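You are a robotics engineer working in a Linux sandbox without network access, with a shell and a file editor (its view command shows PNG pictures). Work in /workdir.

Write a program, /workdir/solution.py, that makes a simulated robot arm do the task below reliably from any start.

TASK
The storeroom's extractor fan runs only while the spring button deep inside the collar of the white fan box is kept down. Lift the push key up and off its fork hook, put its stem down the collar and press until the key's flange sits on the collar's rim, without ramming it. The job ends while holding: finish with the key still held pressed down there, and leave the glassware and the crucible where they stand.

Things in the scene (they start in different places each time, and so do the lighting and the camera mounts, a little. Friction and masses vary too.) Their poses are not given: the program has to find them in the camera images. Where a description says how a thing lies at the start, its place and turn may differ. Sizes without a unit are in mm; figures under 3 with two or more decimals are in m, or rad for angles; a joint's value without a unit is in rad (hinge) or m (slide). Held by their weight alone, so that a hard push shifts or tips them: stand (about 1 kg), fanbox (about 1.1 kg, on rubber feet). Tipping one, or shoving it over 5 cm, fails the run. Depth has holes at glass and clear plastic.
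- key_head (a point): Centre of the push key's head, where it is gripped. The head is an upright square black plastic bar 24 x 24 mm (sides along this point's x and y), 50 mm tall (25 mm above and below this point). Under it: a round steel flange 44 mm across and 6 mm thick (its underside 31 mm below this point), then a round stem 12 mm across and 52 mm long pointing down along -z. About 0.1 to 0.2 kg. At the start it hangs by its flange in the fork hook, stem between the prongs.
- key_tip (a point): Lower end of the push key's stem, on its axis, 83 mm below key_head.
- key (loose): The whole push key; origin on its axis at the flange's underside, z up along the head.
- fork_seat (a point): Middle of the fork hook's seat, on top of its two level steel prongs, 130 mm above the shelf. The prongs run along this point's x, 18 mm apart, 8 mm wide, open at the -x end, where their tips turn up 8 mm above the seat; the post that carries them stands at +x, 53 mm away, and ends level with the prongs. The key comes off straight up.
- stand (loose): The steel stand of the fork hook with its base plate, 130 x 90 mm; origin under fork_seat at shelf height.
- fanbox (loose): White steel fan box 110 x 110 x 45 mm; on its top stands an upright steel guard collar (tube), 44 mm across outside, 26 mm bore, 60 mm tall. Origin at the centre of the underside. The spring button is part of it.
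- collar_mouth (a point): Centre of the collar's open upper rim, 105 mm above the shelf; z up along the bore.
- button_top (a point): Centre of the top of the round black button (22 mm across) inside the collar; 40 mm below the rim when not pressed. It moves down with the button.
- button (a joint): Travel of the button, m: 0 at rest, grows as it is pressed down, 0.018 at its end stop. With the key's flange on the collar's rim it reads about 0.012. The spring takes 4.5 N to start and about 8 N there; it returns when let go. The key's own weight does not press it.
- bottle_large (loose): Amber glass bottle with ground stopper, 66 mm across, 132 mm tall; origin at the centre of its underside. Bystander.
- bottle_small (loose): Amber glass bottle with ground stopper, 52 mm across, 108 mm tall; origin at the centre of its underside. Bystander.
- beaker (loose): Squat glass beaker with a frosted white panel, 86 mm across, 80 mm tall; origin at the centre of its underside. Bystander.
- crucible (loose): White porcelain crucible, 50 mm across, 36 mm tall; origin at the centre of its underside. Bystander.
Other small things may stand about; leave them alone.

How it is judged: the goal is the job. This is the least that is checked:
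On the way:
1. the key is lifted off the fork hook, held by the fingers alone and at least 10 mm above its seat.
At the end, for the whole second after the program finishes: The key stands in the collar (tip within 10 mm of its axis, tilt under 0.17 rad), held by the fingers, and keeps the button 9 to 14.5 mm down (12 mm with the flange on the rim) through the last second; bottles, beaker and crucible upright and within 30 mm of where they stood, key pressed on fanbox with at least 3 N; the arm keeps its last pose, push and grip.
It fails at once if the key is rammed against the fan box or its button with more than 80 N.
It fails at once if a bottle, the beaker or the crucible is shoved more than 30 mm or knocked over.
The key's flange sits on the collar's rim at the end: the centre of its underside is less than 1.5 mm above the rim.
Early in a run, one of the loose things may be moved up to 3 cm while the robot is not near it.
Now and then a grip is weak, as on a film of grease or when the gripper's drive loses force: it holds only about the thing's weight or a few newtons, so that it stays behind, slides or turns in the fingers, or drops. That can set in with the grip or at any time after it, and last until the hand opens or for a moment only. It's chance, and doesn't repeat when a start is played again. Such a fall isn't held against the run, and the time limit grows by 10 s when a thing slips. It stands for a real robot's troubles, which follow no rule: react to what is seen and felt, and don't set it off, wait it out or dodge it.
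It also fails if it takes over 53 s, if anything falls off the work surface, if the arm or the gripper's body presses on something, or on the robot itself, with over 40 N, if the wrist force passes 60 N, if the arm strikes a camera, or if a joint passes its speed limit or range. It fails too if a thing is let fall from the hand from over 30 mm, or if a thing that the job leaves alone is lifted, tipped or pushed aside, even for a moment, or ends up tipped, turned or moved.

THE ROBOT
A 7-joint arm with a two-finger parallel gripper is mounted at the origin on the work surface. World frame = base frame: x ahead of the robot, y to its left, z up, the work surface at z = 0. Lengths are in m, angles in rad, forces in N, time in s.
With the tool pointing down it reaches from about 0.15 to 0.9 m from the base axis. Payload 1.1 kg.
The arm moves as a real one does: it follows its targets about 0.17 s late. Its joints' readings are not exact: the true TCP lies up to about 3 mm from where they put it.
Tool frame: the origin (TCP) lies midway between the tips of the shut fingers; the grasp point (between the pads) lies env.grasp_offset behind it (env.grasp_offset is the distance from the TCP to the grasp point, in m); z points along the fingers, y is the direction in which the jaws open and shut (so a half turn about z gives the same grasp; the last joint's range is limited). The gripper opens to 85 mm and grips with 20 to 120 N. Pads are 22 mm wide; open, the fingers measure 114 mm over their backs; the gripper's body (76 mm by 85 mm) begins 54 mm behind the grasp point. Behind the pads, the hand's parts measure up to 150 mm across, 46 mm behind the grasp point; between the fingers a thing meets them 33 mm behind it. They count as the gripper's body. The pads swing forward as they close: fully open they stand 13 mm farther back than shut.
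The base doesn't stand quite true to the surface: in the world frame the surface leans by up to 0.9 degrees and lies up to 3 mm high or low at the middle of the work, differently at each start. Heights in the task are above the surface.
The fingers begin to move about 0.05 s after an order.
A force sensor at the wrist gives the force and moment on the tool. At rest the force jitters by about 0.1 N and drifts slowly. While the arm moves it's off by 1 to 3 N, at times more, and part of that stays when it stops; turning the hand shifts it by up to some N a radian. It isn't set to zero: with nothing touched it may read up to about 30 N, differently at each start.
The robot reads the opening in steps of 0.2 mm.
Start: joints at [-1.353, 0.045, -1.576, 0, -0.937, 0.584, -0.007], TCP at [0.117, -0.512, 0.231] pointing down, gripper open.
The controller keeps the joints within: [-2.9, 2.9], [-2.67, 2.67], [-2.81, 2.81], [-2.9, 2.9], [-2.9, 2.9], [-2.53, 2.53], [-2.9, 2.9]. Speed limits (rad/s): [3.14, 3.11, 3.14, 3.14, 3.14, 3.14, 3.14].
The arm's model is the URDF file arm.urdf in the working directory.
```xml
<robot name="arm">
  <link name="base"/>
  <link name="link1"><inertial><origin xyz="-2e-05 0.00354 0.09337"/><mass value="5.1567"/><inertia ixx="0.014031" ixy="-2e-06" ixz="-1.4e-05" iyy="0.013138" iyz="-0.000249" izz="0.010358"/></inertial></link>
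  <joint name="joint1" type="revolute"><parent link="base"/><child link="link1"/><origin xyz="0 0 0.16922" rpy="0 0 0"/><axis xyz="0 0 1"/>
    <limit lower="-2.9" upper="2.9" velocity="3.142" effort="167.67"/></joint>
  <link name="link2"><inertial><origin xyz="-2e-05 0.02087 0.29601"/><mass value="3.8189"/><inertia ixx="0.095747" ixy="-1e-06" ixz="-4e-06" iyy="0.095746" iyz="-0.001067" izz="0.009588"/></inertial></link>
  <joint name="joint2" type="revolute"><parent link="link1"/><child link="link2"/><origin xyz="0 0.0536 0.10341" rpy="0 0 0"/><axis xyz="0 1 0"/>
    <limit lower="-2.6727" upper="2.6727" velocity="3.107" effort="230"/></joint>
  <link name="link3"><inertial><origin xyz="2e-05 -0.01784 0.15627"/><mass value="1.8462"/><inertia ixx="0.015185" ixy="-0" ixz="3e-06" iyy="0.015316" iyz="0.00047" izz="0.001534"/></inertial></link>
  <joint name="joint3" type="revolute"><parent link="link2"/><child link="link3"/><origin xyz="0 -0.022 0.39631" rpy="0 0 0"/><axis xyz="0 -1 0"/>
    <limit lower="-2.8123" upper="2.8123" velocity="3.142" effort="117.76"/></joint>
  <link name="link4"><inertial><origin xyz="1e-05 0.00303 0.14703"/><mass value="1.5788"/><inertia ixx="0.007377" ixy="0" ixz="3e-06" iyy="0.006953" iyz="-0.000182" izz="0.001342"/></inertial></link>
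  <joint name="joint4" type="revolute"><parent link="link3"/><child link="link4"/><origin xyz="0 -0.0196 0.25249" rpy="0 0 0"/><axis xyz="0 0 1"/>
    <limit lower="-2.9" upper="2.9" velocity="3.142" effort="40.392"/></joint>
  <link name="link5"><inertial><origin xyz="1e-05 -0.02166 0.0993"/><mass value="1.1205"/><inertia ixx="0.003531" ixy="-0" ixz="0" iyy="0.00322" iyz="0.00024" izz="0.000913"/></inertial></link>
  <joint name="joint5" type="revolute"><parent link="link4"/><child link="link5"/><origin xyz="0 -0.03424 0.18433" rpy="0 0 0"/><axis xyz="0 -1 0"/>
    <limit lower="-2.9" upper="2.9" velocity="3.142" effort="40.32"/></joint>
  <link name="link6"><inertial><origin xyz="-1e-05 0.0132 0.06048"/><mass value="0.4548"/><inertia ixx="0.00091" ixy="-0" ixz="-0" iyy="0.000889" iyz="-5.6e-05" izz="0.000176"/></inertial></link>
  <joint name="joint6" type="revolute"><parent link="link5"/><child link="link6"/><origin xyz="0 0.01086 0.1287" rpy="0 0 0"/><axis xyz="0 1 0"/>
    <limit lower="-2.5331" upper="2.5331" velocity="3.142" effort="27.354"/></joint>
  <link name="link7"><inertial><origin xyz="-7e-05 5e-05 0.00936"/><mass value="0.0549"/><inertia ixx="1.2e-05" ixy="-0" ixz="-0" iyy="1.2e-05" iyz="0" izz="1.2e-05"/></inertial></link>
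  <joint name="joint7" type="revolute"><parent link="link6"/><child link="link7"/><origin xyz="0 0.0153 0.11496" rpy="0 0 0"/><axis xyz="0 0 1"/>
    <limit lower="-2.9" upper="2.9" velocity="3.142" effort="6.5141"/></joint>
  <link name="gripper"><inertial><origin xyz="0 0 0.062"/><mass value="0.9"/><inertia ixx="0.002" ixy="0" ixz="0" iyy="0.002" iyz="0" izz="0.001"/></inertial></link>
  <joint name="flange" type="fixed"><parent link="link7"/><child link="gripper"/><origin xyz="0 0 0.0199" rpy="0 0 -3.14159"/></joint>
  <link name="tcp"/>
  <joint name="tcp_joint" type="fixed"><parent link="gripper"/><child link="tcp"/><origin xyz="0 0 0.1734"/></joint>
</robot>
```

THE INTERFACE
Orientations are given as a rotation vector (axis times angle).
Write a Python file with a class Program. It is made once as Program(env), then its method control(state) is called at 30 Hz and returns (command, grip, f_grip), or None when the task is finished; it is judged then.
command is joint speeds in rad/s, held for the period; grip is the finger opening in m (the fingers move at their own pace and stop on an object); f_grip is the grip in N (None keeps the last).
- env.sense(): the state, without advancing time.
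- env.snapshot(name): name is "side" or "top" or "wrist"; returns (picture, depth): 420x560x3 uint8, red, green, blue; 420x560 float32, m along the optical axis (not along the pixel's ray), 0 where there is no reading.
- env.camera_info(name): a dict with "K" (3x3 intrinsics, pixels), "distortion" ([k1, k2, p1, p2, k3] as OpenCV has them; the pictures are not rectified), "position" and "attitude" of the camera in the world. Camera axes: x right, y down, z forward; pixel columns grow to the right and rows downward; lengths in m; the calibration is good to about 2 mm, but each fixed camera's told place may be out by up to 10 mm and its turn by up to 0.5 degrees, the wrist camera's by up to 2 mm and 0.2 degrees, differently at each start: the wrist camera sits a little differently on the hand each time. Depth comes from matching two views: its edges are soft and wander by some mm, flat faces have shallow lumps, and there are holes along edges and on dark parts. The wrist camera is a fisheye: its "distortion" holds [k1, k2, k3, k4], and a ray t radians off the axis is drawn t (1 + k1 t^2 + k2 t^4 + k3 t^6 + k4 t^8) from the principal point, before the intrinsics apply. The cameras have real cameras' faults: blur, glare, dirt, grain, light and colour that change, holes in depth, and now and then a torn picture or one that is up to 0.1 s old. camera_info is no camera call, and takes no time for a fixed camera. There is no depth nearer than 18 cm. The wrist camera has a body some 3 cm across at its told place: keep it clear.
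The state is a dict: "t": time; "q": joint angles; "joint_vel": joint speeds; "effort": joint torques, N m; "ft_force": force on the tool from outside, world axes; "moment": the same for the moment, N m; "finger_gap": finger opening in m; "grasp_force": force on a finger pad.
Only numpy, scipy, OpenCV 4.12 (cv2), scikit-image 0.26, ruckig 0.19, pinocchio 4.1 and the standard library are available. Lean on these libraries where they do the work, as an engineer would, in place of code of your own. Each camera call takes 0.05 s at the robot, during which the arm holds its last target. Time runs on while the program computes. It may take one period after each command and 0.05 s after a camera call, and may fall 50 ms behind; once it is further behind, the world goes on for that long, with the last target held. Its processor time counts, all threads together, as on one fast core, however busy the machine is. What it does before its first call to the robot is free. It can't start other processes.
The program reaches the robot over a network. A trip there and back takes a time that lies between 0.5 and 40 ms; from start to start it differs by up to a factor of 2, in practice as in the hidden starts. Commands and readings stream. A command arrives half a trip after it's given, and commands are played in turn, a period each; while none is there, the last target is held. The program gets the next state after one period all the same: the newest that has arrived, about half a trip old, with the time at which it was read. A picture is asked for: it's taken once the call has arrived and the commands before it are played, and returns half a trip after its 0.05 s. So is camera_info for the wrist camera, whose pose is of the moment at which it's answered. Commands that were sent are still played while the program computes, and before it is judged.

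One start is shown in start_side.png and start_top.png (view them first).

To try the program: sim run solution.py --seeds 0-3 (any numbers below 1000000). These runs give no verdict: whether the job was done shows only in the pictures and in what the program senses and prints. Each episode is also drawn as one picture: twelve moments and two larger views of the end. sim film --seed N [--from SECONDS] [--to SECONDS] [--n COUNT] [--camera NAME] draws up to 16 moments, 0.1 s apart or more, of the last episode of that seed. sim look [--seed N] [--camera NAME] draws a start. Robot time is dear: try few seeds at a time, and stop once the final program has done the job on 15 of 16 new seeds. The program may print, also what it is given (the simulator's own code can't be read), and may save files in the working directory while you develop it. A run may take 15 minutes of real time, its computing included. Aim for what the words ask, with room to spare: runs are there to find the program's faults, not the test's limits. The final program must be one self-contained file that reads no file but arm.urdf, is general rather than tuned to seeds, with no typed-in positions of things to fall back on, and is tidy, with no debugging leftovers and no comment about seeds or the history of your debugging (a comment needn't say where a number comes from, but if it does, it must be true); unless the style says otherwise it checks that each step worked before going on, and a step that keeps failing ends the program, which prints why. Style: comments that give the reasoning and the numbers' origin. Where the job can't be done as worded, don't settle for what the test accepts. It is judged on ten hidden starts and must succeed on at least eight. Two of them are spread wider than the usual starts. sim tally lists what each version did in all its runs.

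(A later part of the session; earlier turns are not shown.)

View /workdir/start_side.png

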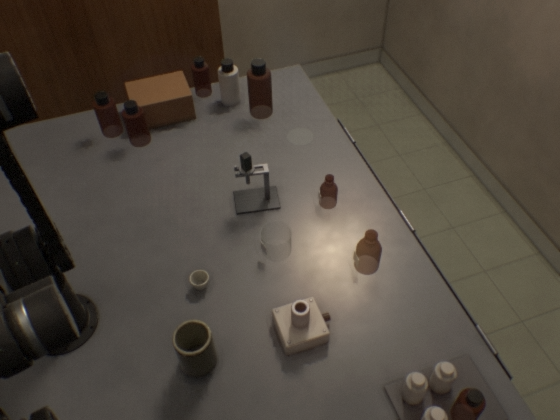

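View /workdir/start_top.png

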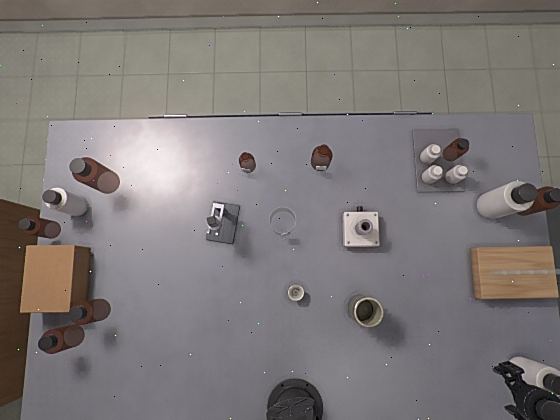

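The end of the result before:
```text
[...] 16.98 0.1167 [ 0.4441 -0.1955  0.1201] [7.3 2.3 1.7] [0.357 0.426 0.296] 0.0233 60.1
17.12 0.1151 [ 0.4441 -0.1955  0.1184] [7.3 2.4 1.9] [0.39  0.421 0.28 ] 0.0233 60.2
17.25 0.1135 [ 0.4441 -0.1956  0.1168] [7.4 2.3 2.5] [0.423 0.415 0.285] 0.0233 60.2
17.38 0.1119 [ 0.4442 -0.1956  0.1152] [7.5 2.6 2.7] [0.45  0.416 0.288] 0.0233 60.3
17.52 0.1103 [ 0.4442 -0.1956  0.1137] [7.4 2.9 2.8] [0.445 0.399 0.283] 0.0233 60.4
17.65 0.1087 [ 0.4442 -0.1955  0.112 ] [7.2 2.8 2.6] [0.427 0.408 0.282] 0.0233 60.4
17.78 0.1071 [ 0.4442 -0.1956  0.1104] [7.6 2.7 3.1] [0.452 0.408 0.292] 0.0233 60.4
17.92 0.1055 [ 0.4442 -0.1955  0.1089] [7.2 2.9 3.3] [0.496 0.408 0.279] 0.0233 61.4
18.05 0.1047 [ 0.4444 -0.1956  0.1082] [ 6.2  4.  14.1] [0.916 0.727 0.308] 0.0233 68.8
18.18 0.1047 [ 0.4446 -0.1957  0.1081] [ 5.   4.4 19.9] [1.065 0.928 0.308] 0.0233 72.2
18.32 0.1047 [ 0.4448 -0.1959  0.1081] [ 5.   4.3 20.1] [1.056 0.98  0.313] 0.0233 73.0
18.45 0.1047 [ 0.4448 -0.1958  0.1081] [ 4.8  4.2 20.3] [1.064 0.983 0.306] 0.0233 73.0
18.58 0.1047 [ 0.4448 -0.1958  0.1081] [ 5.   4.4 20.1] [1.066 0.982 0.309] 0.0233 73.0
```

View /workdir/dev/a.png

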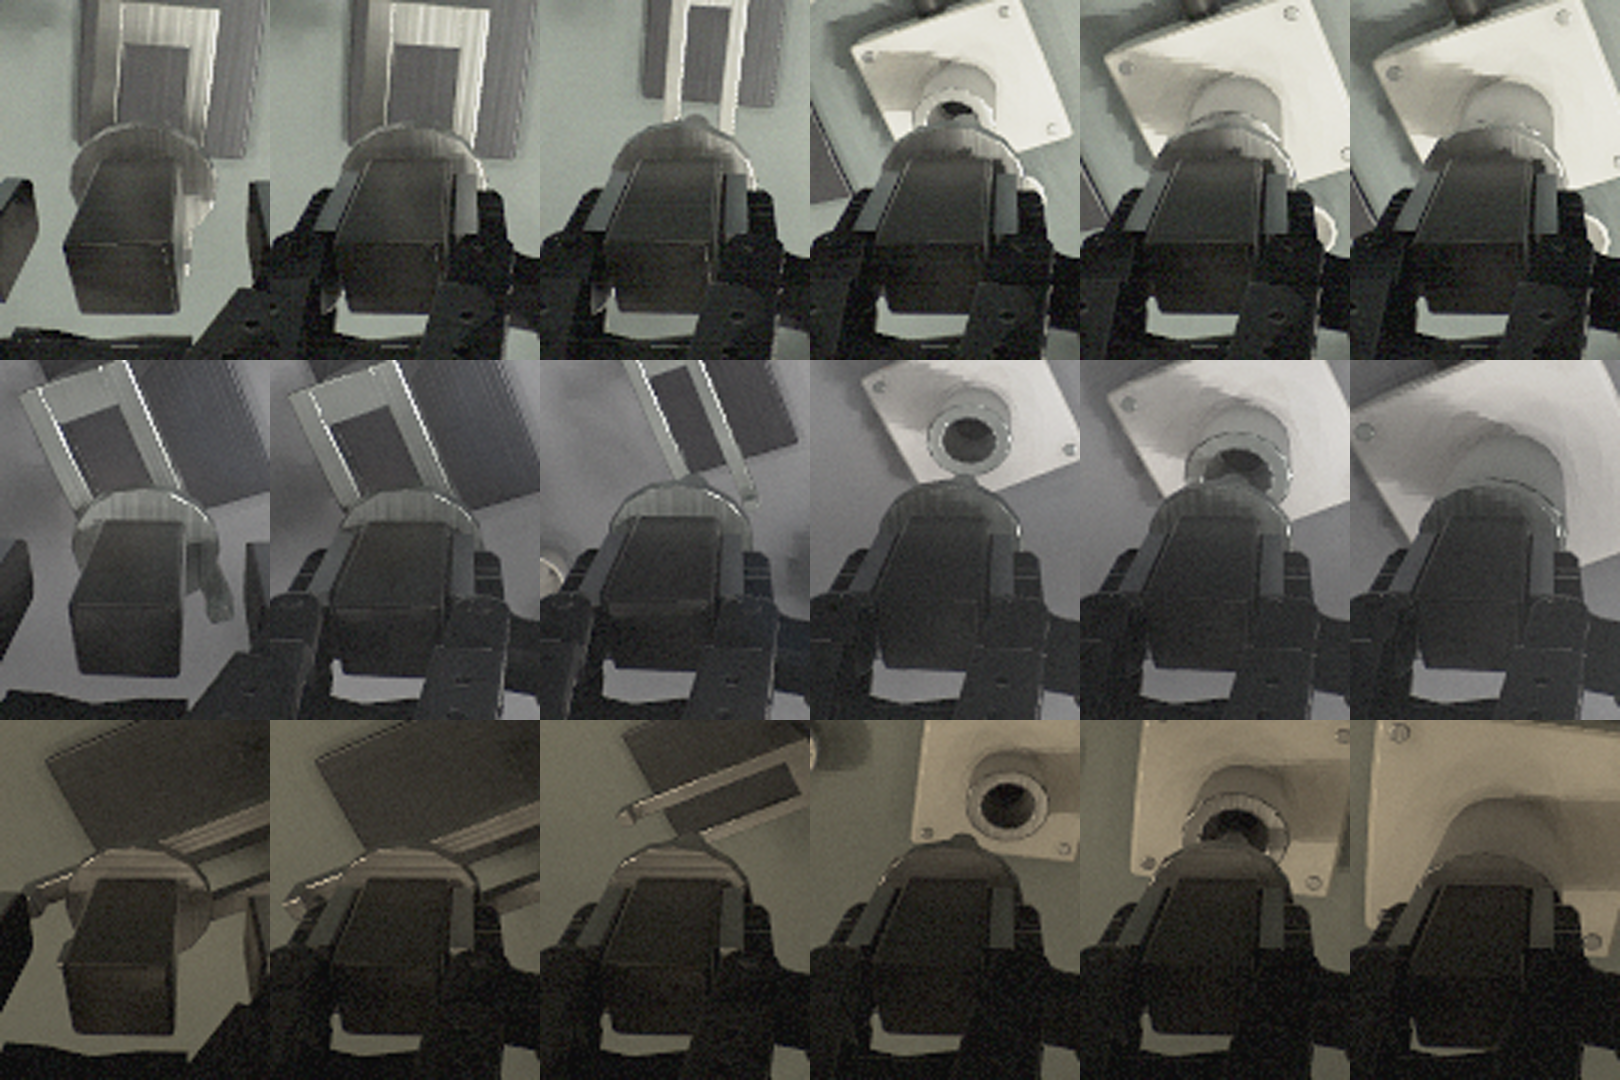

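```bash
cd /workdir; cat > solution.py <<'E'
"""Take the push key off its fork hook and hold the fan box's button down with it.

The top camera says roughly where key and collar are; the wrist camera measures each from close
by.  Both are then reached through the same hand-eye chain, so most of the camera's and the arm's
errors cancel.  The press is done by feel, and counts only if the spring's travel is felt before a
hard stop.  A key that slid in the fingers is gripped afresh; one that fell is sought and picked up.

Units are m, rad, N, s.  A key pose has its origin at the centre of the head and z toward the tip,
so that it has the tool's axes when the hand holds it straight.
"""
import cv2
import numpy as np
import pinocchio as pin
from ruckig import InputParameter, Ruckig, Trajectory
from scipy import ndimage
from scipy.interpolate import CubicSpline
from scipy.optimize import least_squares
from scipy.spatial import cKDTree

cv2.setNumThreads(1)

DT = 1 / 30
UP = np.array([0.0, 0.0, 1.0])

# Sizes from the task description.  Along the key they count from the centre of its head.
HEAD_HALF, HEAD_END, FLANGE_END, TIP_END = 0.012, 0.025, 0.031, 0.083
FLANGE_R, STEM_R = 0.022, 0.006
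STEM = TIP_END - FLANGE_END
SEAT_H = 0.130
HEAD_TOP_H = SEAT_H + FLANGE_END + HEAD_END
BOX_H, BOX_HALF, RIM_H, BORE_R, COLLAR_R = 0.045, 0.055, 0.105, 0.013, 0.022
BUTTON_TRAVEL = 0.012
PAD_HALF = 0.011
SENSOR_BACK = 0.1734  # TCP to the arm's flange (URDF), where the wrist sensor takes its moments

GRIP_DEPTH = 0.0225  # TCP beyond the head's centre: nearly all of the head, but clear of the flange
GRIP_FORCE, GRIP_MAX = 60.0, 120.0
OPENING = 0.052      # 9 mm a side to spare even across the head's 34 mm diagonal
HELD_GAP = (0.019, 0.037)  # from across the head's flats to across its corners, with slack
PRESS_FORCE = 20.0   # 8 N for the spring and 12 N on the rim; far from the 60 N and 80 N limits
TOUCH_FORCE = 2.5    # between the sensor's error in slow motion and the spring's 4.5 N preload
CARRY_Z = 0.25       # TCP height: the tip passes 50 mm over fork and bottles, room for a slide
SEARCH_Z = 0.33      # TCP height for a wide view, and for turning the hand freely


class Failure(Exception):
    """The job cannot go on."""


class Mishap(Exception):
    """The key is not, or no longer, in the fingers: it has to be found and picked up again."""


# ---------------------------------------------------------------------------- geometry

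def down(position, yaw):
    """Pose with z straight down and x at the given heading."""
    c, s = np.cos(yaw), np.sin(yaw)
    return pin.SE3(np.array([[c, s, 0], [s, -c, 0], [0, 0, -1.0]]), np.array(position, float))


def local(offset=(0, 0, 0), turn=(0, 0, 0)):
    """Pose from an offset and a rotation vector."""
    return pin.SE3(pin.exp3(np.array(turn, float)), np.array(offset, float))


def shifted(pose, offset):
    return pin.SE3(pose.rotation, pose.translation + offset)


def at_height(pose, z):
    return shifted(pose, (z - pose.translation[2]) * UP)


def bearing(vector):
    return np.arctan2(vector[1], vector[0])


def spread(points, centre):
    """Horizontal distance of points from a centre."""
    return np.hypot(points[..., 0] - centre[0], points[..., 1] - centre[1])


def thin(points, cell):
    """One point per cubic cell."""
    return points[np.unique(np.floor(points / cell).astype(int), axis=0, return_index=True)[1]]


def level_axes(axis):
    """Rotation whose z is the given (not vertical) axis and whose y is level."""
    y = np.cross(axis, UP)
    y /= np.linalg.norm(y)
    return np.column_stack([np.cross(y, axis), y, axis])


def key_distance(p):
    """Signed distance to the key's surface, for points in the key's frame."""
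    def solid(*excess):
        e = np.stack(excess)
        return np.sqrt((np.maximum(e, 0) ** 2).sum(0)) + np.minimum(e.max(0), 0)

    x, y, z = p[..., 0], p[..., 1], p[..., 2]
    r = np.hypot(x, y)
    head = solid(abs(x) - HEAD_HALF, abs(y) - HEAD_HALF, abs(z) - HEAD_END)
    flange = solid(r - FLANGE_R, np.maximum(HEAD_END - z, z - FLANGE_END))
    stem = solid(r - STEM_R, np.maximum(FLANGE_END - z, z - TIP_END))
    return np.minimum(head, np.minimum(flange, stem))


def hand_spheres(camera_offset):
    """Spheres (x, y, z, radius) in the tool frame that cover the hand, set to OPENING."""
    spheres = [(*camera_offset, 0.025)]
    for side in (-1, 1):
        for x in (-0.005, 0.005):
            spheres += [(x, side * (OPENING / 2 + 0.007), z, 0.007) for z in np.arange(-0.05, 0, 0.0085)]
        spheres += [(0, side * 0.042, -0.052, 0.014)]
        spheres += [(0, side * y, z, 0.018) for y in (0.035, 0.055) for z in (-0.068, -0.09)]
        spheres += [(x, side * 0.022, -0.092, 0.021) for x in (-0.019, 0.019)]
    spheres += [(0, 0, z, 0.048) for z in (-0.12, -0.16)]
    spheres += [(0, 0, z, 0.060) for z in (-0.21, -0.26, -0.31)]
    return np.array(spheres)


class Arm:
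    """Kinematics of the arm."""

    LIMITS = np.array([2.9, 2.67, 2.81, 2.9, 2.9, 2.53, 2.9]) - 0.08
    WRIST = np.array([0, 0, 0, 1, 1, 1, 0])  # joints that the spare freedom keeps near their rest

    def __init__(self, rest):
        self.model = pin.buildModelFromUrdf("arm.urdf")
        self.data = self.model.createData()
        self.tcp = self.model.getFrameId("tcp")
        self.rest = rest.copy()

    def pose(self, q):
        pin.framesForwardKinematics(self.model, self.data, q)
        return self.data.oMf[self.tcp].copy()

    def solve(self, goal, q, pull=0.0):
        """Joints near q for a nearby goal (damped least squares), and the error that is left."""
        for bias in (pull * self.WRIST * (self.rest - q), np.zeros(7), np.zeros(7)):
            now = self.pose(q)
            error = np.r_[goal.translation - now.translation, pin.log3(goal.rotation @ now.rotation.T)]
            J = pin.computeFrameJacobian(self.model, self.data, q, self.tcp, pin.LOCAL_WORLD_ALIGNED)
            q = q + bias + J.T @ np.linalg.solve(J @ J.T + 1e-5 * np.eye(6), error - J @ bias)
        return q, np.linalg.norm(error)

    def line(self, q, goal):
        """Evenly spaced joint waypoints of a straight move; None if the arm cannot follow it."""
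        start = self.pose(q)
        step = goal.translation - start.translation
        turn = pin.log3(goal.rotation @ start.rotation.T)
        length = max(np.linalg.norm(step), 0.25 * np.linalg.norm(turn))
        count = 3 + int(length / 0.02)
        path = [q]
        for s in np.arange(1, count + 1) / count:
            pose = pin.SE3(pin.exp3(s * turn) @ start.rotation, start.translation + s * step)
            q, error = self.solve(pose, q, pull=4 * length / count)
            if error > 1e-3 or (abs(q) > self.LIMITS).any() or abs(q - path[-1]).max() > 0.4:
                return None
            path.append(q)
        return np.array(path)

    def route(self, q, goals):
        """Joints at the end of a chain of straight moves; None if one of them fails."""
        for goal in goals:
            path = self.line(q, goal)
            if path is None:
                return None
            q = path[-1]
        return q


# ---------------------------------------------------------------------------- seeing

class Camera:
    """A camera's lens model; look() takes a picture."""

    def __init__(self, env, name):
        self.env, self.name = env, name
        info = env.camera_info(name)
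        self.K, self.distortion = info["K"], info["distortion"]
        pixels = np.dstack(np.meshgrid(np.arange(560.0), np.arange(420.0))).reshape(-1, 1, 2)
        undistort = cv2.fisheye.undistortPoints if name == "wrist" else cv2.undistortPoints
        rays = undistort(pixels, self.K, self.distortion).reshape(420, 560, 2)
        self.rays = np.dstack([rays, np.ones((420, 560))])

    def pose(self):
        info = self.env.camera_info(self.name)
        return local(info["position"], info["attitude"])

    def look(self):
        picture, depth = self.env.snapshot(self.name)
        return View(self, picture, depth, self.pose())


class View:
    """A picture with its world points over the work area and their heights above the surface."""

    def __init__(self, camera, picture, depth, pose):
        self.camera, self.picture, self.depth, self.pose = camera, picture, depth, pose
        seen = depth > 0
        p = (camera.rays[seen] * depth[seen, None]) @ pose.rotation.T + pose.translation
        self.points = p = p[(p[:, 0] > 0.1) & (spread(p, (0, 0)) < 0.92) & (p[:, 2] > -0.04)]
        # The surface is the one large plane near z = 0: fit it in a narrowing band.
        self.plane = np.zeros(3)
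        sample = p[::7]
        for band in (0.03, 0.01, 0.004):
            near = sample[abs(sample[:, 2] - self.surface(sample)) < band]
            if len(near) > 100:
                self.plane = np.linalg.lstsq(np.c_[near[:, :2], np.ones(len(near))], near[:, 2])[0]
        self.heights = p[:, 2] - self.surface(p)

    def surface(self, p):
        return p[..., :2] @ self.plane[:2] + self.plane[2]

    def project(self, points):
        """Pixels (float32) and depths of world points; for the wrist camera's fisheye."""
        p = (points.reshape(-1, 3) - self.pose.translation) @ self.pose.rotation
        uv = cv2.fisheye.distortPoints((p[:, :2] / p[:, 2:])[:, None], self.camera.K, self.camera.distortion)
        return uv.reshape(*points.shape[:-1], 2).astype(np.float32), p[:, 2].reshape(points.shape[:-1])

    def beyond(self, points):
        """How far behind each point the measured surface lies; NaN where there is no reading."""
        uv, z = self.project(points)
        u, v = np.clip(np.round(uv), 0, [559, 419]).astype(int).T
        measured = cv2.medianBlur(self.depth, 3)[v, u]
        return np.where(measured > 0, measured - z, np.nan)

    def match_outlines(self, centre, outlines, reach=0.004, step=0.0005):
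        """Slide level outlines, each (points, outward normals), over the picture around a centre.

        Returns the index of the one that best frames a darker inside, its centre and its contrast.
        The picture's edges are sharper than the depth's and do not wander.
        """
        half, r = 60, round(reach / step)
        axis = np.arange(-half, half + 1) * step
        x, y = np.meshgrid(axis, axis)
        uv, _ = self.project(centre + np.dstack([x, y, 0 * x]))
        patch = cv2.remap(self.picture, uv, None, cv2.INTER_CUBIC).astype(np.float32).mean(2)
        # Logarithm: the same contrast in any light.  Square root: no glint outweighs a whole edge.
        patch = cv2.GaussianBlur(np.log(patch + 10), (0, 0), 1.2)
        gx, gy = cv2.Sobel(patch, -1, 1, 0), cv2.Sobel(patch, -1, 0, 1)
        scores = np.zeros((len(outlines), 2 * r + 1, 2 * r + 1))
        for score, (points, normals) in zip(scores, outlines):
            for (i, j), (nx, ny) in zip(np.round(points / step).astype(int) + half, normals):
                window = np.s_[j - r:j + r + 1, i - r:i + r + 1]
                slope = nx * gx[window] + ny * gy[window]
                score += np.sign(slope) * np.sqrt(abs(slope)) / len(points)
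        best, j, i = np.unravel_index(scores.argmax(), scores.shape)
        return best, centre + step * np.array([i - r, j - r, 0]), scores.max()


def circle_outline(radius):
    angles = np.linspace(0, 2 * np.pi, 40, endpoint=False)
    normals = np.c_[np.cos(angles), np.sin(angles)]
    return radius * normals, normals


def head_outline(yaw):
    angles = np.repeat(yaw + np.arange(4) * np.pi / 2, 10)
    normals = np.c_[np.cos(angles), np.sin(angles)]
    along = np.tile(np.linspace(-0.01, 0.01, 10), 4)[:, None]
    return HEAD_HALF * normals + along * np.c_[-normals[:, 1], normals[:, 0]], normals


# What a thing looks like from above: (inner radius, outer radius, lowest, highest, weight).  A place
# scores the weighted share of each ring that holds points between the two heights.
COLLAR_RINGS = [(0.0, 0.024, RIM_H - 0.020, RIM_H + 0.012, 1.0),
                (0.030, BOX_HALF, BOX_H - 0.009, BOX_H + 0.009, 1.5),
                (0.034, BOX_HALF, 0.07, 0.5, -1.0)]
KEY_RINGS = [(0.0, 0.014, HEAD_TOP_H - 0.022, HEAD_TOP_H + 0.012, 1.0),
             (0.016, 0.060, SEAT_H - 0.015, SEAT_H + 0.012, 3.0),  # prongs and post: a thin share
             (0.026, 0.060, SEAT_H + 0.022, 0.5, -4.0),
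             (0.0, 0.060, HEAD_TOP_H + 0.015, 0.5, -4.0)]


def likely_places(views, rings, count=3, cell=0.004):
    """The places (x, y) in a fixed camera's views that best match a ring pattern, best first."""
    points = np.vstack([v.points for v in views])
    heights = np.concatenate([v.heights for v in views])
    size = int(2 / cell)
    i, j = ((points[:, :2] + 1) / cell).astype(int).T
    axis = np.arange(-16, 17) * cell
    radius = np.hypot(*np.meshgrid(axis, axis))
    score = np.zeros((size, size), np.float32)
    for inner, outer, low, high, weight in rings:
        filled = np.zeros_like(score)
        inside = (heights > low) & (heights < high)
        filled[i[inside], j[inside]] = 1
        ring = ((radius >= inner) & (radius <= outer)).astype(np.float32)
        share = cv2.filter2D(filled, -1, ring / ring.sum())
        score += np.minimum(weight * share, 1.2)
    places = []
    while len(places) < count and score.max() > 0.5:
        a, b = np.unravel_index(score.argmax(), score.shape)
        places.append((np.array([a, b]) + 0.5) * cell - 1)
        score[max(a - 20, 0):a + 21, max(b - 20, 0):b + 21] = 0
    return places


def measure_collar(view, guess):
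    """Centre of the collar's mouth in a wrist view, or None."""
    near = spread(view.points, guess) < 0.12  # the guess may be a 30 mm move and 20 mm of error off
    p, h = view.points[near], view.heights[near]
    rim, lid = p[abs(h - RIM_H) < 0.006], p[abs(h - BOX_H) < 0.005]
    if len(rim) < 40 or len(lid) < 300:
        return None
    # The densest 44 mm of rim-high points is the collar; a ring through them finds its centre
    # even when glare has eaten a part of it.
    crowd = cKDTree(rim[:, :2]).query_ball_point(rim[:, :2], 2 * COLLAR_R, return_length=True)
    rim = rim[spread(rim, rim[crowd.argmax()]) < 2.2 * COLLAR_R]
    middle = (BORE_R + COLLAR_R) / 2
    centre = least_squares(lambda c: spread(rim, c) - middle, rim[:, :2].mean(0),
                           loss="soft_l1", f_scale=0.004).x
    on_ring = abs(spread(rim, centre) - middle) < 0.006
    if on_ring.mean() < 0.8 or (spread(lid, centre) < BOX_HALF).sum() < 200:
        return None
    centre = np.r_[centre, np.median(rim[on_ring, 2])]
    _, centre, contrast = view.match_outlines(centre, [circle_outline(BORE_R)])
    return centre if contrast > 0.3 else None


def measure_hanging_key(view, guess):
    """Centre of the head's top and the heading of its sides (x, y, z, yaw) in a wrist view, or None."""
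    near = spread(view.points, guess) < 0.07
    p, h = view.points[near], view.heights[near]
    top = p[abs(h - HEAD_TOP_H) < 0.005]
    if len(top) < 40:
        return None
    centre = np.r_[top[:, :2].mean(0), np.median(top[:, 2])]
    # A hanging key has a small level top, with flange and prongs 50 mm lower.
    slope = np.linalg.lstsq(top[:, :2] - centre[:2], top[:, 2] - centre[2])[0]
    if ((spread(top, centre) < 0.019).mean() < 0.95 or np.linalg.norm(slope) > 0.12
            or (abs(h - SEAT_H - 0.003) < 0.007).sum() < 40):
        return None
    yaws = np.radians(np.arange(0, 90, 2))
    best, centre, contrast = view.match_outlines(centre, [head_outline(y) for y in yaws])
    return np.r_[centre, yaws[best]] if contrast > 0.3 else None


def loose_points(view, collar):
    """A view's points that may belong to a fallen key: all but surface, base plate and fan box."""
    p, h = view.points, view.heights
    r = spread(p, collar)
    keep = (h > 0.011) & (h < 0.21) & ~((r < COLLAR_R + 0.004) & (h < RIM_H + 0.004))
    lid = p[(r < 1.5 * BOX_HALF) & (abs(h - BOX_H) < 0.003)]
    if len(lid):
        on_box = cKDTree(lid[:, :2]).query(p[:, :2], distance_upper_bound=0.005)[0] < 0.005
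        keep &= ~(on_box & (h < BOX_H + 0.005))
    return p[keep]


def refine_key(pose, points):
    """Fit the key's shape to the points around a pose, paying little heed to strays."""
    points = points[key_distance((points - pose.translation) @ pose.rotation) < 0.015]

    def moved(x):
        return pose * local(x[:3], 30 * x[3:])  # turns are scaled to a lever of 1/30 m

    def misfit(x):
        trial = moved(x)
        return key_distance((points - trial.translation) @ trial.rotation)

    return moved(least_squares(misfit, np.zeros(6), loss="cauchy", f_scale=0.0012, max_nfev=25).x)


def key_agreement(pose, views):
    """Share of the key's outline that the views confirm, less the share that they see through."""
    grid = np.mgrid[-0.024:0.025:0.002, -0.024:0.025:0.002, -0.027:0.085:0.002].reshape(3, -1).T
    skin = grid[abs(key_distance(grid) + 0.001) < 0.001] @ pose.rotation.T + pose.translation
    shares = []
    for view in views:
        uv, z = view.project(skin)
        order = np.argsort(z)  # of the points on one pixel only the nearest is seen
        front = order[np.unique(np.round(uv[order] / 1.5), axis=0, return_index=True)[1]]
        behind = view.beyond(skin[front])
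        shares.append((abs(behind) < 0.005).mean() - (behind > 0.008).mean())
    return np.mean(shares)


def search_key(views, collar, around, radius):
    """Pose of the key in any attitude near a place, and how well the views agree with it."""
    points = np.vstack([loose_points(v, collar) for v in views])
    points = thin(points[spread(points, around) < radius], 0.002)
    if len(points) < 30:
        return None, 0.0
    # A lying key rests on flange and tip (tip 17 degrees down) or on flange and head (11 up);
    # in the collar or the fork it leans a little.
    leans = [(np.radians(lean), turn) for lean, n in ((73, 20), (101, 20), (12, 6))
             for turn in np.arange(n) * 2 * np.pi / n]
    attitudes = np.array([level_axes(np.array([np.sin(a) * np.cos(b), np.sin(a) * np.sin(b), -np.cos(a)]))
                          for a, b in leans])
    depths = np.array([HEAD_END if a < 0.5 else HEAD_HALF for a, _ in leans])
    sparse = thin(points, 0.005)
    tree = cKDTree(sparse)
    guesses = []
    for anchor in thin(points, 0.011):  # each is tried as the middle of the head's upper face
        near = sparse[tree.query_ball_point(anchor, 0.085)]
        centres = anchor - depths[:, None] * UP
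        fit = np.exp(-(key_distance((near - centres[:, None]) @ attitudes) / 0.004) ** 2).sum(1)
        # Large things touch the model in many points too, but leave most of their points over.
        guesses += [(fit[k] ** 2 / (len(near) + 20), pin.SE3(attitudes[k], centres[k]))
                    for k in np.argsort(-fit)[:2]]
    guesses.sort(key=lambda guess: -guess[0])
    poses = [refine_key(pose * local(turn=roll * UP), points)
             for _, pose in guesses[:6] for roll in (0, np.pi / 4)]
    return max(((pose, key_agreement(pose, views)) for pose in poses), key=lambda pair: pair[1])


class Surroundings:
    """The space near a place that no view has seen through.  Glass gives no depth, so it stays in."""

    def __init__(self, views, centre, key=None, cell=0.006):
        self.view = views[-1]
        cells = np.mgrid[-0.2:0.2:cell, -0.2:0.2:cell, 0.007:0.145:cell].reshape(3, -1).T
        cells[:, :2] += centre[:2]
        cells[:, 2] += self.view.surface(cells)
        for view in views:
            cells = cells[~(view.beyond(cells) > 0.003)]
        if key is not None:  # the key and the space hidden under it are no obstacle
            axis = key.translation + np.linspace(-HEAD_END, TIP_END, 25)[:, None] * key.rotation[:, 2]
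            cells = cells[cKDTree(axis[:, :2]).query(cells[:, :2])[0] > FLANGE_R + 0.003]
        self.tree = cKDTree(cells)

    def clearance(self, spheres, poses):
        """Least distance from the spheres, at any of the poses, to the things and to the surface."""
        centres = np.vstack([spheres[:, :3] @ pose.rotation.T + pose.translation for pose in poses])
        radii = np.tile(spheres[:, 3], len(poses))
        return ((self.tree.query(centres)[0] - radii).min(),
                (centres[:, 2] - self.view.surface(centres) - radii).min())


# ---------------------------------------------------------------------------- the job

class Program:
    """The steps are generators that yield one joint target per control period."""

    def __init__(self, env):
        self.env = env
        self.top, self.wrist = Camera(env, "top"), Camera(env, "wrist")
        self.state = env.sense()
        self.q = self.state["q"].copy()  # joint target
        self.arm = Arm(self.q)
        self.eye = (self.arm.pose(self.q).inverse() * self.wrist.pose()).translation
        self.hand = hand_spheres(self.eye)
        self.opening, self.grip = 0.085, GRIP_FORCE
        self.collar = None      # centre of its mouth
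        self.held = None        # the key's pose in the tool frame, while it is gripped
        self.last_held = None   # where the key was last known to be
        self.views = []         # wrist views since the key was last lost
        self.steps = self.job()

    def control(self, state):
        self.state = state
        if self.held is not None and self.gripping():
            self.last_held = self.actual().translation
            if state["grasp_force"] < GRIP_FORCE / 2:  # the drive is fading: ask for all it has
                self.grip = GRIP_MAX
        try:
            target = next(self.steps)
        except StopIteration:
            return None
        except Failure as failure:
            print("Giving up:", failure)
            return None
        speeds, self.q = (target - self.q) / DT, target
        return speeds, self.opening, self.grip

    def job(self):
        views = [self.top.look() for _ in range(3)]  # several, to fill each other's holes
        self.collar = yield from self.find(measure_collar, likely_places(views, COLLAR_RINGS), RIM_H)
        if self.collar is None:
            raise Failure("the fan box's collar was not found")
        key = yield from self.find_hanging_key(likely_places(views, KEY_RINGS))
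        if key is None:
            raise Failure("no key was found on a fork hook")
        fork = key.translation
        for _ in range(4):
            try:
                yield from self.pick(key or (yield from self.find_lost_key(fork)))
                yield from self.carry()
                yield from self.insert()
                return
            except Mishap as mishap:
                print(f"{self.state['t']:.1f} s: {mishap}")
                key = None
                yield from self.withdraw()
        raise Failure("the key was lost again and again")

    # -- moving and feeling

    def target(self):
        return self.arm.pose(self.q)

    def actual(self):
        return self.arm.pose(self.state["q"])

    def gripping(self):
        return HELD_GAP[0] < self.state["finger_gap"] < HELD_GAP[1]

    def check_held(self):
        if not self.gripping():
            raise Mishap("the key slipped out of the fingers")

    def wait(self, seconds):
        for _ in range(round(seconds / DT)):
            yield self.q

    def settle(self):
        """Wait out the arm's lag, and the 0.1 s by which a picture may be old."""
        yield from self.wait(0.3)
        for _ in range(20):
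            if abs(self.state["joint_vel"]).max() < 0.015:
                break
            yield self.q
        yield from self.wait(0.1)

    def tare(self):
        """Mean force and moment at rest."""
        readings = []
        for _ in range(5):
            yield self.q
            readings.append(np.r_[self.state["ft_force"], self.state["moment"]])
        return np.mean(readings, 0)

    def move(self, goal, speed=0.45, guard=None):
        """Move straight to a pose.  With a guard, stop and return False if the force grows by it."""
        path = self.arm.line(self.q, goal)
        if path is None:
            raise Failure(f"the arm cannot reach {goal.translation.round(3)}")
        distance = np.linalg.norm(goal.translation - self.target().translation)
        swing = abs(np.diff(path, axis=0)).max() * (len(path) - 1)
        # Progress runs from 0 to 1; the tool's and the busiest joint's limits both bound it.
        rate = 1 / np.maximum(distance / np.array([speed, 1.0, 6.0]), swing / np.array([1.4, 3.0, 18.0]) + 1e-4)
        spec, profile = InputParameter(1), Trajectory(1)
        spec.target_position = [1.0]
        spec.max_velocity, spec.max_acceleration, spec.max_jerk = rate[:, None]
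        Ruckig(1).calculate(spec, profile)
        spline = CubicSpline(np.linspace(0, 1, len(path)), path)
        before = self.state["ft_force"]
        for t in np.arange(DT, profile.duration + 0.25 * bool(guard) + DT, DT):  # guard the lag too
            if guard and np.linalg.norm(self.state["ft_force"] - before) > guard:
                yield from self.recoil()
                return False
            yield spline(profile.at_time(min(t, profile.duration))[0][0])
        return True

    def recoil(self):
        """Take the target back to where the arm is, so that its lag is not driven into the contact."""
        yield from np.linspace(self.q, self.state["q"], 4)[1:]

    # -- finding

    def viewpoint(self, place, z, yaw=None):
        """Upright hand pose with the wrist camera straight over a place."""
        pose = down([place[0], place[1], z], bearing(place) if yaw is None else yaw)
        return pose * local([-self.eye[0], -self.eye[1], 0])

    def look(self):
        view = self.wrist.look()
        self.views.append(view)
        return view

    def measure(self, method, guess):
        """A measurement on which two pictures in a row agree: neither torn, nor the thing on the move."""
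        yield from self.settle()
        last = None
        for _ in range(4):
            found = method(self.look(), guess)
            if found is not None and last is not None and np.linalg.norm((found - last)[:3]) < 0.0015:
                found[:3] = (found[:3] + last[:3]) / 2
                return found
            last = found
            yield from self.wait(0.1)
        return None

    def find(self, method, places, height, turn=0.0):
        """Measure a thing at the first of the places that shows it, with the hand turned from radial."""
        z = max(height + 0.09, CARRY_Z)  # camera 0.23 m or more over it: depth begins at 0.18 m
        for place in places:
            for aside in ([0, 0, 0], [-0.025, 0.02, -0.02]):  # a second viewpoint moves the glare
                pose = self.viewpoint(place, z, bearing(place) + turn) * local(aside)
                if self.arm.line(self.q, pose) is None:
                    continue
                yield from self.move(pose)
                found = yield from self.measure(method, place)
                if found is not None:
                    return found
        return None

    def find_hanging_key(self, places):
        """Pose of the key on its hook, or None."""
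        found = yield from self.find(measure_hanging_key, places, HEAD_TOP_H)
        for _ in range(3):
            if found is None:
                break
            # Of the head's four sides take the one that turns the hand least.  Look again from right
            # over the key with the hand so turned, in case the stand has been moved meanwhile.
            radial = bearing(found)
            yaw = radial + (found[3] - radial + np.pi / 4) % (np.pi / 2) - np.pi / 4
            yield from self.move(down(found[:3] + 0.055 * UP, yaw))
            last, found = found, (yield from self.measure(measure_hanging_key, found))
            if found is None:
                found = yield from self.find(measure_hanging_key, [last], HEAD_TOP_H)
            elif np.linalg.norm((found - last)[:3]) < 0.005:
                return down(found[:3] - HEAD_END * UP, yaw)
        return None

    def find_lost_key(self, fork):
        """Pose of a key that has stayed behind or fallen."""
        if spread(self.last_held, fork) < 0.03:
            key = yield from self.find_hanging_key([fork])
            if key is not None:
                return key
        self.views = []
        collar = yield from self.find(measure_collar, [self.collar], RIM_H)
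        if collar is not None:  # else the key hides it, and the last measurement stands
            self.collar = collar
        for place in (self.last_held, self.collar, fork):
            yield from self.move(self.viewpoint(place, SEARCH_Z))
            yield from self.settle()
            key, agreement = search_key([self.look()], self.collar, place, 0.3)
            if agreement < 0.3:
                continue
            # Two close views from either side show more of the key, and of the room around it.
            middle = key.act(0.02 * UP)
            for side in (-0.06, 0.06):
                pose = self.viewpoint(middle, max(middle[2] + 0.12, 0.21)) * local([0, side, 0])
                yield from self.move(pose)
                yield from self.settle()
                self.look()
            key, agreement = search_key(self.views[-2:], self.collar, middle, 0.09)
            if agreement > 0.45:
                return key
        raise Failure("the fallen key was not found")

    # -- gripping

    def plan_grasp(self, key):
        """The tool's pose for gripping the head, as straight along the key as there is room for."""
        axis = key.rotation[:, 2]
        if axis[2] < -0.85:  # standing
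            radial = np.r_[key.translation[:2], 0]
            return max((key * local(GRIP_DEPTH * UP, k * np.pi / 2 * UP) for k in range(4)),
                       key=lambda pose: pose.rotation[:, 0] @ radial)
        # A lying key is taken with level jaws and the hand pitched against it; the hand keeps
        # that pitch when it stands the key up.
        around = Surroundings(self.views, key.translation, key)
        lying = pin.SE3(level_axes(axis), key.translation)
        options = []
        for pitch in np.radians([30, 40, 50, 60, 70, 80]):
            deepest = min(0.018, (GRIP_DEPTH - PAD_HALF * np.sin(pitch)) / np.cos(pitch))  # off the flange
            for depth in (deepest, 0.012, 0.007):
                for flip in (0, np.pi):
                    pose = lying * local(turn=[0, pitch, 0]) * local(depth * UP, flip * UP)
                    approach = [pose * local([0, 0, -back]) for back in (0.06, 0.04, 0.02, 0)]
                    path = approach + [shifted(p, rise * UP) for p in (approach[0], pose)
                                       for rise in (0.03, 0.06, 0.09)]
                    to_things, to_surface = around.clearance(self.hand, path)
                    if to_things > 0.004 and to_surface > 0.003 and pose.rotation[2, 2] < -0.6:
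                        options.append((pitch - 30 * depth - 60 * min(to_things, 0.015), pose, approach[0]))
        for _, pose, ahead in sorted(options, key=lambda option: option[0]):
            q = self.arm.route(self.q, [at_height(self.target(), SEARCH_Z), at_height(ahead, SEARCH_Z),
                                        ahead, pose, at_height(pose, SEARCH_Z)])
            if q is not None and self.plan_stand_up(q, pose.inverse() * key) is not None:
                return pose
        raise Failure("the fallen key lies where the hand has no room to grip it")

    def close(self):
        """Shut the fingers on the head; True if they hold it with their proper force."""
        self.opening, self.grip = 0.0, GRIP_FORCE
        firm = 0
        for _ in range(40):
            yield self.q
            firm = firm + 1 if self.state["grasp_force"] > 0.7 * GRIP_FORCE else 0
            if firm == 5:
                break
        return firm == 5 and self.gripping()

    def release(self):
        self.held, self.opening = None, OPENING
        yield from self.wait(0.5)

    def pick(self, key):
        self.last_held = key.translation
        grasp = self.plan_grasp(key)
        standing = key.rotation[2, 2] < -0.85
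        ahead = grasp * local([0, 0, -0.06])
        self.opening = OPENING
        if spread(ahead.translation, self.target().translation) > 0.02 or not standing:
            yield from self.move(at_height(self.target(), SEARCH_Z))
            yield from self.move(at_height(ahead, SEARCH_Z))
        yield from self.move(ahead, speed=0.25)
        yield from self.settle()
        if not (yield from self.move(grasp, speed=0.04, guard=6.0)):
            raise Mishap("the fingers met something on the way to the key")
        if not (yield from self.close()):
            yield from self.release()
            if not (yield from self.close()):
                raise Mishap("the fingers got no firm grip on the key")
        self.held = grasp.inverse() * key
        # Out of the fork or the collar along the stem, and off the surface straight up.
        clear = shifted(grasp, 0.065 * (-key.rotation[:, 2] if standing else UP))
        yield from self.move(clear, speed=0.1)
        yield from self.move(at_height(clear, CARRY_Z if standing else SEARCH_Z), speed=0.25)
        self.check_held()

    def withdraw(self):
        """Take the empty hand back along its fingers, up, and upright."""
        yield from self.release()
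        if self.target().translation[2] < CARRY_Z - 0.01:
            yield from self.move(self.target() * local([0, 0, -0.06]), speed=0.15)
        pose = self.target()
        z = CARRY_Z + 0.03 if pose.rotation[2, 2] < -0.95 else SEARCH_Z
        yield from self.move(at_height(pose, z), speed=0.25)
        # Upright by way of the joints' rest, which also unwinds a hand that was turned far round.
        rolled = self.q.copy()
        rolled[6] = 0
        for _ in range(2 * (abs(self.q[6]) > 1.2)):
            half = self.q.copy()
            half[6] = np.sign(half[6]) * max(abs(half[6]) - 1.4, 0)
            yield from self.move(self.arm.pose(half))

    # -- carrying and pressing

    def over_collar(self, held, yaw, height):
        """Tool pose that stands the key on the collar's axis with its flange at a height over the rim."""
        return down(self.collar + (height + FLANGE_END) * UP, yaw) * held.inverse()

    def plan_stand_up(self, q, held):
        """For a key held askew: the pose over the collar that leaves the leaning hand most room."""
        around = Surroundings(self.views, self.collar)
        body = self.hand[self.hand[:, 3] > 0.01]
        options = []
        for yaw in np.arange(16) * np.pi / 8:
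            seated = self.over_collar(held, yaw, 0)
            room = around.clearance(body, [seated])[0]
            high = at_height(seated, SEARCH_Z)
            end = self.arm.route(q, [high, seated]) if room > 0.004 else None
            if end is not None:
                options.append((abs(end - self.arm.rest)[3:6].sum() - 100 * min(room, 0.02), high))
        return min(options, key=lambda option: option[0])[1] if options else None

    def carry(self):
        """Bring the key over the collar."""
        if self.held.rotation[2, 2] > 0.99:
            # The box is measured afresh, since things may be moved early on.  With the camera
            # straight over it the key does not hide it.
            pose = self.target()
            turn = bearing(pose.rotation[:, 0]) - bearing(pose.translation)
            collar = yield from self.find(measure_collar, [self.collar], RIM_H, turn)
            self.check_held()
            if collar is None:
                raise Failure("the collar is no longer where it was seen")
            self.collar = collar
        else:
            high = self.plan_stand_up(self.q, self.held)
            if high is None:
                raise Failure("the hand has no room to stand the key in the collar")
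            yield from self.move(high)
            self.check_held()

    def flange_height(self):
        """Height of the flange over the rim, if the key has not slid in the fingers."""
        return (self.actual() * self.held).act(FLANGE_END * UP)[2] - self.collar[2]

    def insert(self):
        """Put the stem down the collar and press, until the key is seated and firmly held."""
        gripped = self.held
        yaw = bearing((self.target() * gripped).rotation[:, 0])
        # Start high enough for a key that has slid nearly out of the fingers.
        height = STEM + 0.04
        # The jaws leave the key one way to turn.  If the stem lands on the rim, try it as turned, in
        # steps that move the tip 9 mm; the bore takes it within 7 mm either way.
        for turn in (0, 0.11, -0.11, 0.22, -0.22, 0.33, -0.33):
            self.held = gripped * local(turn=[0, turn, 0])
            yield from self.move(self.over_collar(self.held, yaw, height), speed=0.2)
            yield from self.settle()
            zero = yield from self.tare()
            if (yield from self.press(zero)):
                break
            height = max(self.flange_height(), STEM) + 0.008
            print(f"{self.state['t']:.1f} s: the stem missed the bore")
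            yield from self.move(shifted(self.actual(), (height - self.flange_height()) * UP), speed=0.1)
        else:
            raise Failure("the stem does not go into the collar")
        for regrips_left in (2, 1, 0):
            yield from self.level(zero)
            yield from self.hold(zero)
            slide = self.flange_height()
            firm = self.state["grasp_force"] > GRIP_FORCE / 2
            # Once gripped afresh a slide is borne: the fingertips then press on the flange.
            if firm and (abs(slide) < 0.0025 or regrips_left < 2):
                print(f"{self.state['t']:.1f} s: key seated and held, pressing with "
                      f"{self.state['ft_force'][2] - zero[2]:.1f} N; flange reckoned at {1000 * slide:+.1f} mm")
                return
            if regrips_left:
                print(f"{self.state['t']:.1f} s: weak grip or key slid ({1000 * slide:+.1f} mm), gripping afresh")
                zero = yield from self.regrip(slide)
                if not (yield from self.press(zero, touched=BUTTON_TRAVEL)):
                    yield from self.unload()
                    raise Mishap("the key did not seat after the fresh grip")
        raise Failure("the grip stays weak")

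    def comply(self, zero, free_speed, spin=0.0):
        """One period of force control along the collar; returns the force and moment on the tool.

        The arm gives some 4 N per mm and answers 0.3 s late (both measured), so 0.45 mm/s per N
        settles with little overshoot.  Sideways it yields, so as not to lever the box.
        """
        self.check_held()
        wrench = np.r_[self.state["ft_force"], self.state["moment"]] - zero
        velocity = 0.00045 * np.r_[wrench[:2] - np.clip(wrench[:2], -2, 2), wrench[2] - PRESS_FORCE]
        if wrench[2] < TOUCH_FORCE:
            velocity[2] = -free_speed
        pivot = self.held * local(FLANGE_END * UP)
        pose = self.target() * pivot * local(turn=[0, spin * DT, 0]) * pivot.inverse()
        yield self.arm.solve(shifted(pose, velocity * DT), self.q)[0]
        return wrench

    def press(self, zero, touched=None):
        """Go down to a hard stop.  True if the spring's travel came before it: the key is seated."""
        for _ in range(round(14 / DT)):
            # At 20 mm/s a stem that meets the rim unawares peaks near 25 N.
            wrench = yield from self.comply(zero, 0.02)
            height = self.flange_height()
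            if wrench[2] < TOUCH_FORCE or touched is None:
                touched = height
            if wrench[2] > 0.7 * PRESS_FORCE:
                seated = touched - height > BUTTON_TRAVEL / 2 and height < STEM - 0.008
                if not seated:
                    yield from self.recoil()
                return seated
            if height < -0.02:
                break
        raise Failure("the key met no stop in the collar")

    def level(self, zero):
        """Rock the key about the jaws' axis until the flange lies flat on the rim.

        While one edge of the flange bears alone, the moment about its centre (12 N at 22 mm) tells
        which way to turn; it vanishes or changes sign when the other edge comes down.
        """
        side, rocked = 0.0, 0.0
        for _ in range(round(7 / DT)):
            wrench = yield from self.comply(zero, 0.008, spin=0.035 * side)
            rocked += 0.035 * side * DT
            tool = self.actual()
            lever = tool.rotation @ (self.held.act(FLANGE_END * UP) + SENSOR_BACK * UP)
            moment = (wrench[3:] - np.cross(lever, wrench[:3])) @ (tool * self.held).rotation[:, 1]
            if wrench[2] > 0.8 * PRESS_FORCE:
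                side = side or np.sign(moment)
                if side * moment < 0.08:
                    return
            if abs(rocked) > 0.16:
                break
        yield from self.unload()
        raise Mishap("the flange does not come to lie flat on the rim")

    def hold(self, zero):
        """Keep pressing until force and height have been steady for half a second."""
        heights = []
        for _ in range(round(6 / DT)):
            wrench = yield from self.comply(zero, 0.008)
            heights = heights + [self.flange_height()] if abs(wrench[2] - PRESS_FORCE) < 3 else []
            if len(heights) >= 15 and np.ptp(heights[-15:]) < 0.0004:
                return
        raise Failure("the press does not become steady")

    def unload(self):
        """Let the button come up, so that the spring does not throw the key when the fingers open."""
        yield from self.move(shifted(self.actual(), (BUTTON_TRAVEL + 0.0005) * UP), speed=0.03)
        yield from self.settle()

    def regrip(self, slide):
        """Stand the key on the button, on its flat tip, and grip it anew at the proper depth."""
        held = self.held
        yield from self.unload()
        yield from self.release()
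        yield from self.move(shifted(self.target(), -slide * UP), speed=0.05)
        yield from self.settle()
        zero = yield from self.tare()
        yield from self.close()
        self.held = held
        return zero
E
cat > dev/harness.py <<'E'
# appended to solution.py for development runs: logging and fault injection
import pickle, time
_P = Program
_look = Camera.look
SHOTS=[]
def look(self):
    v=_look(self); SHOTS.append((self.name,v.picture,v.depth,v.pose.homogeneous,self.env.sense()['t'])); return v
Camera.look=look
class Program(_P):
    def __init__(s, env):
        super().__init__(env); s.log=[]; s.phase=''; s.t0=None; s.inj=None; s.info={n:env.camera_info(n) for n in('top','wrist')}
        for n in 'pick carry insert press level hold regrip find_lost_key withdraw'.split():
            def w(f=getattr(s,n),n=n):
                def g(*a,**k):
                    s.phase=n; s.t0=s.state['t']
                    if VERBOSE: print('%.1f'%s.t0,n, (a[0].translation.round(4),a[0].rotation[:,2].round(2)) if n=='pick' else '')
                    return (yield from f(*a,**k))
                return g
            setattr(s,n,w())
    def control(s, st):
        try: r=super().control(st)
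        except Exception:
            import traceback; traceback.print_exc(); print(traceback.format_exc()); r=None
        s.log.append((st,s.q,s.phase))
        if r is None:
            name='/workdir/dev/r_%d.pkl'%int(time.time()*1000%1e8); print(name)
            pickle.dump((SHOTS,s.log,s.info,s.collar),open(name,'wb')); return None
        if INJECT and s.inj is None and INJECT(s): s.inj=st['t']; print('inject %.1f'%s.inj)
        if s.inj is not None and st['t']<s.inj+INJ_T: r=(r[0],INJ_GAP,r[2])
        return r
VERBOSE=True; INJECT=None; INJ_T=.5; INJ_GAP=.036
E
cat > dev/offline.py <<'E'
import sys;sys.path.insert(0,'.')
from solution import *
import pickle,glob,time
np.set_printoptions(precision=4,suppress=True,linewidth=150)
class E:
    def __init__(s,i):s.i=i
    def camera_info(s,n):return s.i
def mk(c,im,z,ci):return View(Camera(E(ci),c),im,z,local(ci['position'],ci['attitude']))
if __name__=='__main__':
 for f in sorted(glob.glob('dev/[ct]_*.pkl')+glob.glob('dev/old/t_*')):
  sh,log=pickle.load(open(f,'rb'));v=mk('top',*sh[0][2],sh[0][3])
  B=likely_places([v],COLLAR_RINGS);K=likely_places([v],KEY_RINGS);print(f,B,K)
  for tag,c,(im,z),ci,st in sh:
    if tag=='box':print('  box',measure_collar(mk(c,im,z,ci),B[0]),end='')
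    if tag=='key':print('  key',measure_hanging_key(mk(c,im,z,ci),K[0]),end='')
  print()
E
python3 dev/offline.py
```

```text
dev/c_1799216537810.pkl [array([ 0.67 , -0.058]), array([ 0.378, -0.63 ]), array([ 0.386, -0.738])] [array([ 0.11 , -0.686]), array([0.558, 0.13 ])]
  box [ 0.6581 -0.0512  0.1036]  box [ 0.6607 -0.0692  0.1037]  box [ 0.6606 -0.0692  0.1036]  key None  key None  key None
dev/c_1799216538234.pkl [array([0.53 , 0.098]), array([ 0.382, -0.642]), array([ 0.39 , -0.726])] [array([ 0.51 , -0.262]), array([ 0.106, -0.698])]
  box [0.5509 0.1014 0.101 ]  box [0.5508 0.1005 0.1009]  box [0.5504 0.1006 0.1012]  key [ 0.5096 -0.2522  0.1799  0.0349]  key [ 0.5094 -0.2525  0.1795  0.    ]  key [ 0.5102 -0.2531  0.1799  0.    ]
dev/c_1799216538321.pkl [array([ 0.57, -0.09]), array([ 0.386, -0.634]), array([ 0.418, -0.738])] [array([ 0.114, -0.698]), array([0.546, 0.158])]
  box [ 0.5759 -0.0772  0.1012]  box [ 0.576  -0.078   0.1012]  box [ 0.576  -0.0778  0.1012]  key None  key None  key None
dev/c_1799216538816.pkl [array([0.534, 0.246]), array([ 0.374, -0.626]), array([ 0.394, -0.746])] [array([ 0.11 , -0.682]), array([ 0.526, -0.094])]
  box [0.5581 0.2288 0.0997]  box [0.558 0.228 0.1  ]  box [0.5574 0.2282 0.1004]  key None  key None  key None
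dev/old/t_1799216664335.pkl [array([ 0.534, -0.278]), array([ 0.37 , -0.626]), array([ 0.39 , -0.742])] [array([ 0.106, -0.686]), array([0.682, 0.198])]
  box [ 0.5383 -0.2758  0.107 ]  key None  key None  box [ 0.5557 -0.2857  0.1072]
dev/old/t_1799216664830.pkl [array([0.522, 0.146]), array([ 0.374, -0.638]), array([ 0.406, -0.73 ])] [array([ 0.11 , -0.694]), array([ 0.406, -0.258])]
  box [0.5195 0.1472 0.1021]  key None  key None  box [0.4952 0.1597 0.1025]
dev/old/t_1799216665484.pkl [array([0.622, 0.154]), array([ 0.378, -0.642]), array([ 0.398, -0.726])] [array([ 0.434, -0.198]), array([ 0.106, -0.69 ])]
  box [0.6066 0.1515 0.1057]  key [ 0.432  -0.1923  0.1814  1.0123]  key [ 0.4336 -0.1931  0.1816  0.9774]  box [0.607  0.1515 0.1061]
dev/old/t_1799216665625.pkl [array([ 0.686, -0.226]), array([ 0.378, -0.634]), array([ 0.402, -0.754])] [array([ 0.11 , -0.706]), array([0.542, 0.298])]
  box [ 0.6835 -0.2161  0.1057]  key None  key None  box [ 0.7066 -0.2199  0.1059]
dev/t_1799216823077.pkl [array([ 0.406, -0.066]), array([ 0.37 , -0.638]), array([ 0.382, -0.742])] [array([0.458, 0.114]), array([ 0.106, -0.69 ]), array([0.726, 0.294])]
  box [ 0.4123 -0.0574  0.0997]  key [0.4638 0.1173 0.1797 1.1519]  key [0.4647 0.1184 0.1799 1.2217]  box [ 0.4045 -0.031   0.0995]
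dev/t_1799216823686.pkl [array([ 0.506, -0.202]), array([ 0.414, -0.626]), array([ 0.398, -0.758])] [array([ 0.11 , -0.694]), array([0.506, 0.082])]
  box [ 0.5035 -0.1954  0.1039]  key None  key None  box [ 0.5113 -0.2152  0.1039]
dev/t_1799216824314.pkl [array([0.698, 0.098]), array([ 0.386, -0.622]), array([ 0.406, -0.734])] [array([ 0.114, -0.686]), array([ 0.494, -0.254])]
  box [0.7032 0.1017 0.1007]  key None  key None  box [0.7033 0.101  0.1009]
dev/t_1799216824738.pkl [array([ 0.47 , -0.106]), array([ 0.394, -0.642]), array([ 0.394, -0.726])] [array([ 0.11 , -0.706]), array([0.506, 0.302])]
  box [ 0.4813 -0.0943  0.1033]  key None  key None  box [ 0.4816 -0.0937  0.1035]
dev/t_1799216843474.pkl [array([0.538, 0.138]), array([ 0.398, -0.634]), array([ 0.406, -0.734])] [array([ 0.118, -0.694]), array([ 0.502, -0.258])]
  box [0.5236 0.1071 0.1055]  key None  key None  box [0.5232 0.1079 0.1054]
dev/t_1799216844304.pkl [array([0.414, 0.274]), array([ 0.37 , -0.634]), array([ 0.41 , -0.722])] [array([ 0.106, -0.682]), array([ 0.57 , -0.334]), array([0.738, 0.298])]
  box [0.3955 0.2809 0.1024]  key None  key None  box [0.3954 0.2811 0.1023]
dev/t_1799216844645.pkl [array([0.642, 0.25 ]), array([ 0.378, -0.626]), array([ 0.394, -0.754])] [array([ 0.11 , -0.686]), array([ 0.506, -0.126])]
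  box [0.6645 0.2392 0.102 ]  key None  key None  box [0.6643 0.241  0.1019]
dev/t_1799216846018.pkl [array([ 0.43, -0.27]), array([ 0.382, -0.634]), array([ 0.398, -0.742])] [array([ 0.11 , -0.686]), array([0.47 , 0.174]), array([0.738, 0.298])]
  box [ 0.4292 -0.2688  0.0971]  key None  key None  box [ 0.4464 -0.2541  0.0979]
dev/t_1799216863156.pkl [array([0.63 , 0.298]), array([ 0.366, -0.642]), array([ 0.398, -0.758])] [array([ 0.454, -0.142])]
  box [0.6245 0.2887 0.1057]  key [ 0.4586 -0.1294  0.1894  1.0472]  key [ 0.4604 -0.1295  0.1892  1.0821]  box [0.6242 0.29   0.1054]
dev/t_1799216868305.pkl [array([ 0.434, -0.174]), array([ 0.366, -0.626]), array([ 0.386, -0.734])] [array([0.598, 0.21 ]), array([ 0.106, -0.686])]
  box [ 0.4431 -0.178   0.1025]  key [0.6074 0.2054 0.1883 1.0123]  key [0.6084 0.2054 0.1884 1.0123]  box [ 0.4436 -0.1953  0.1023]
```

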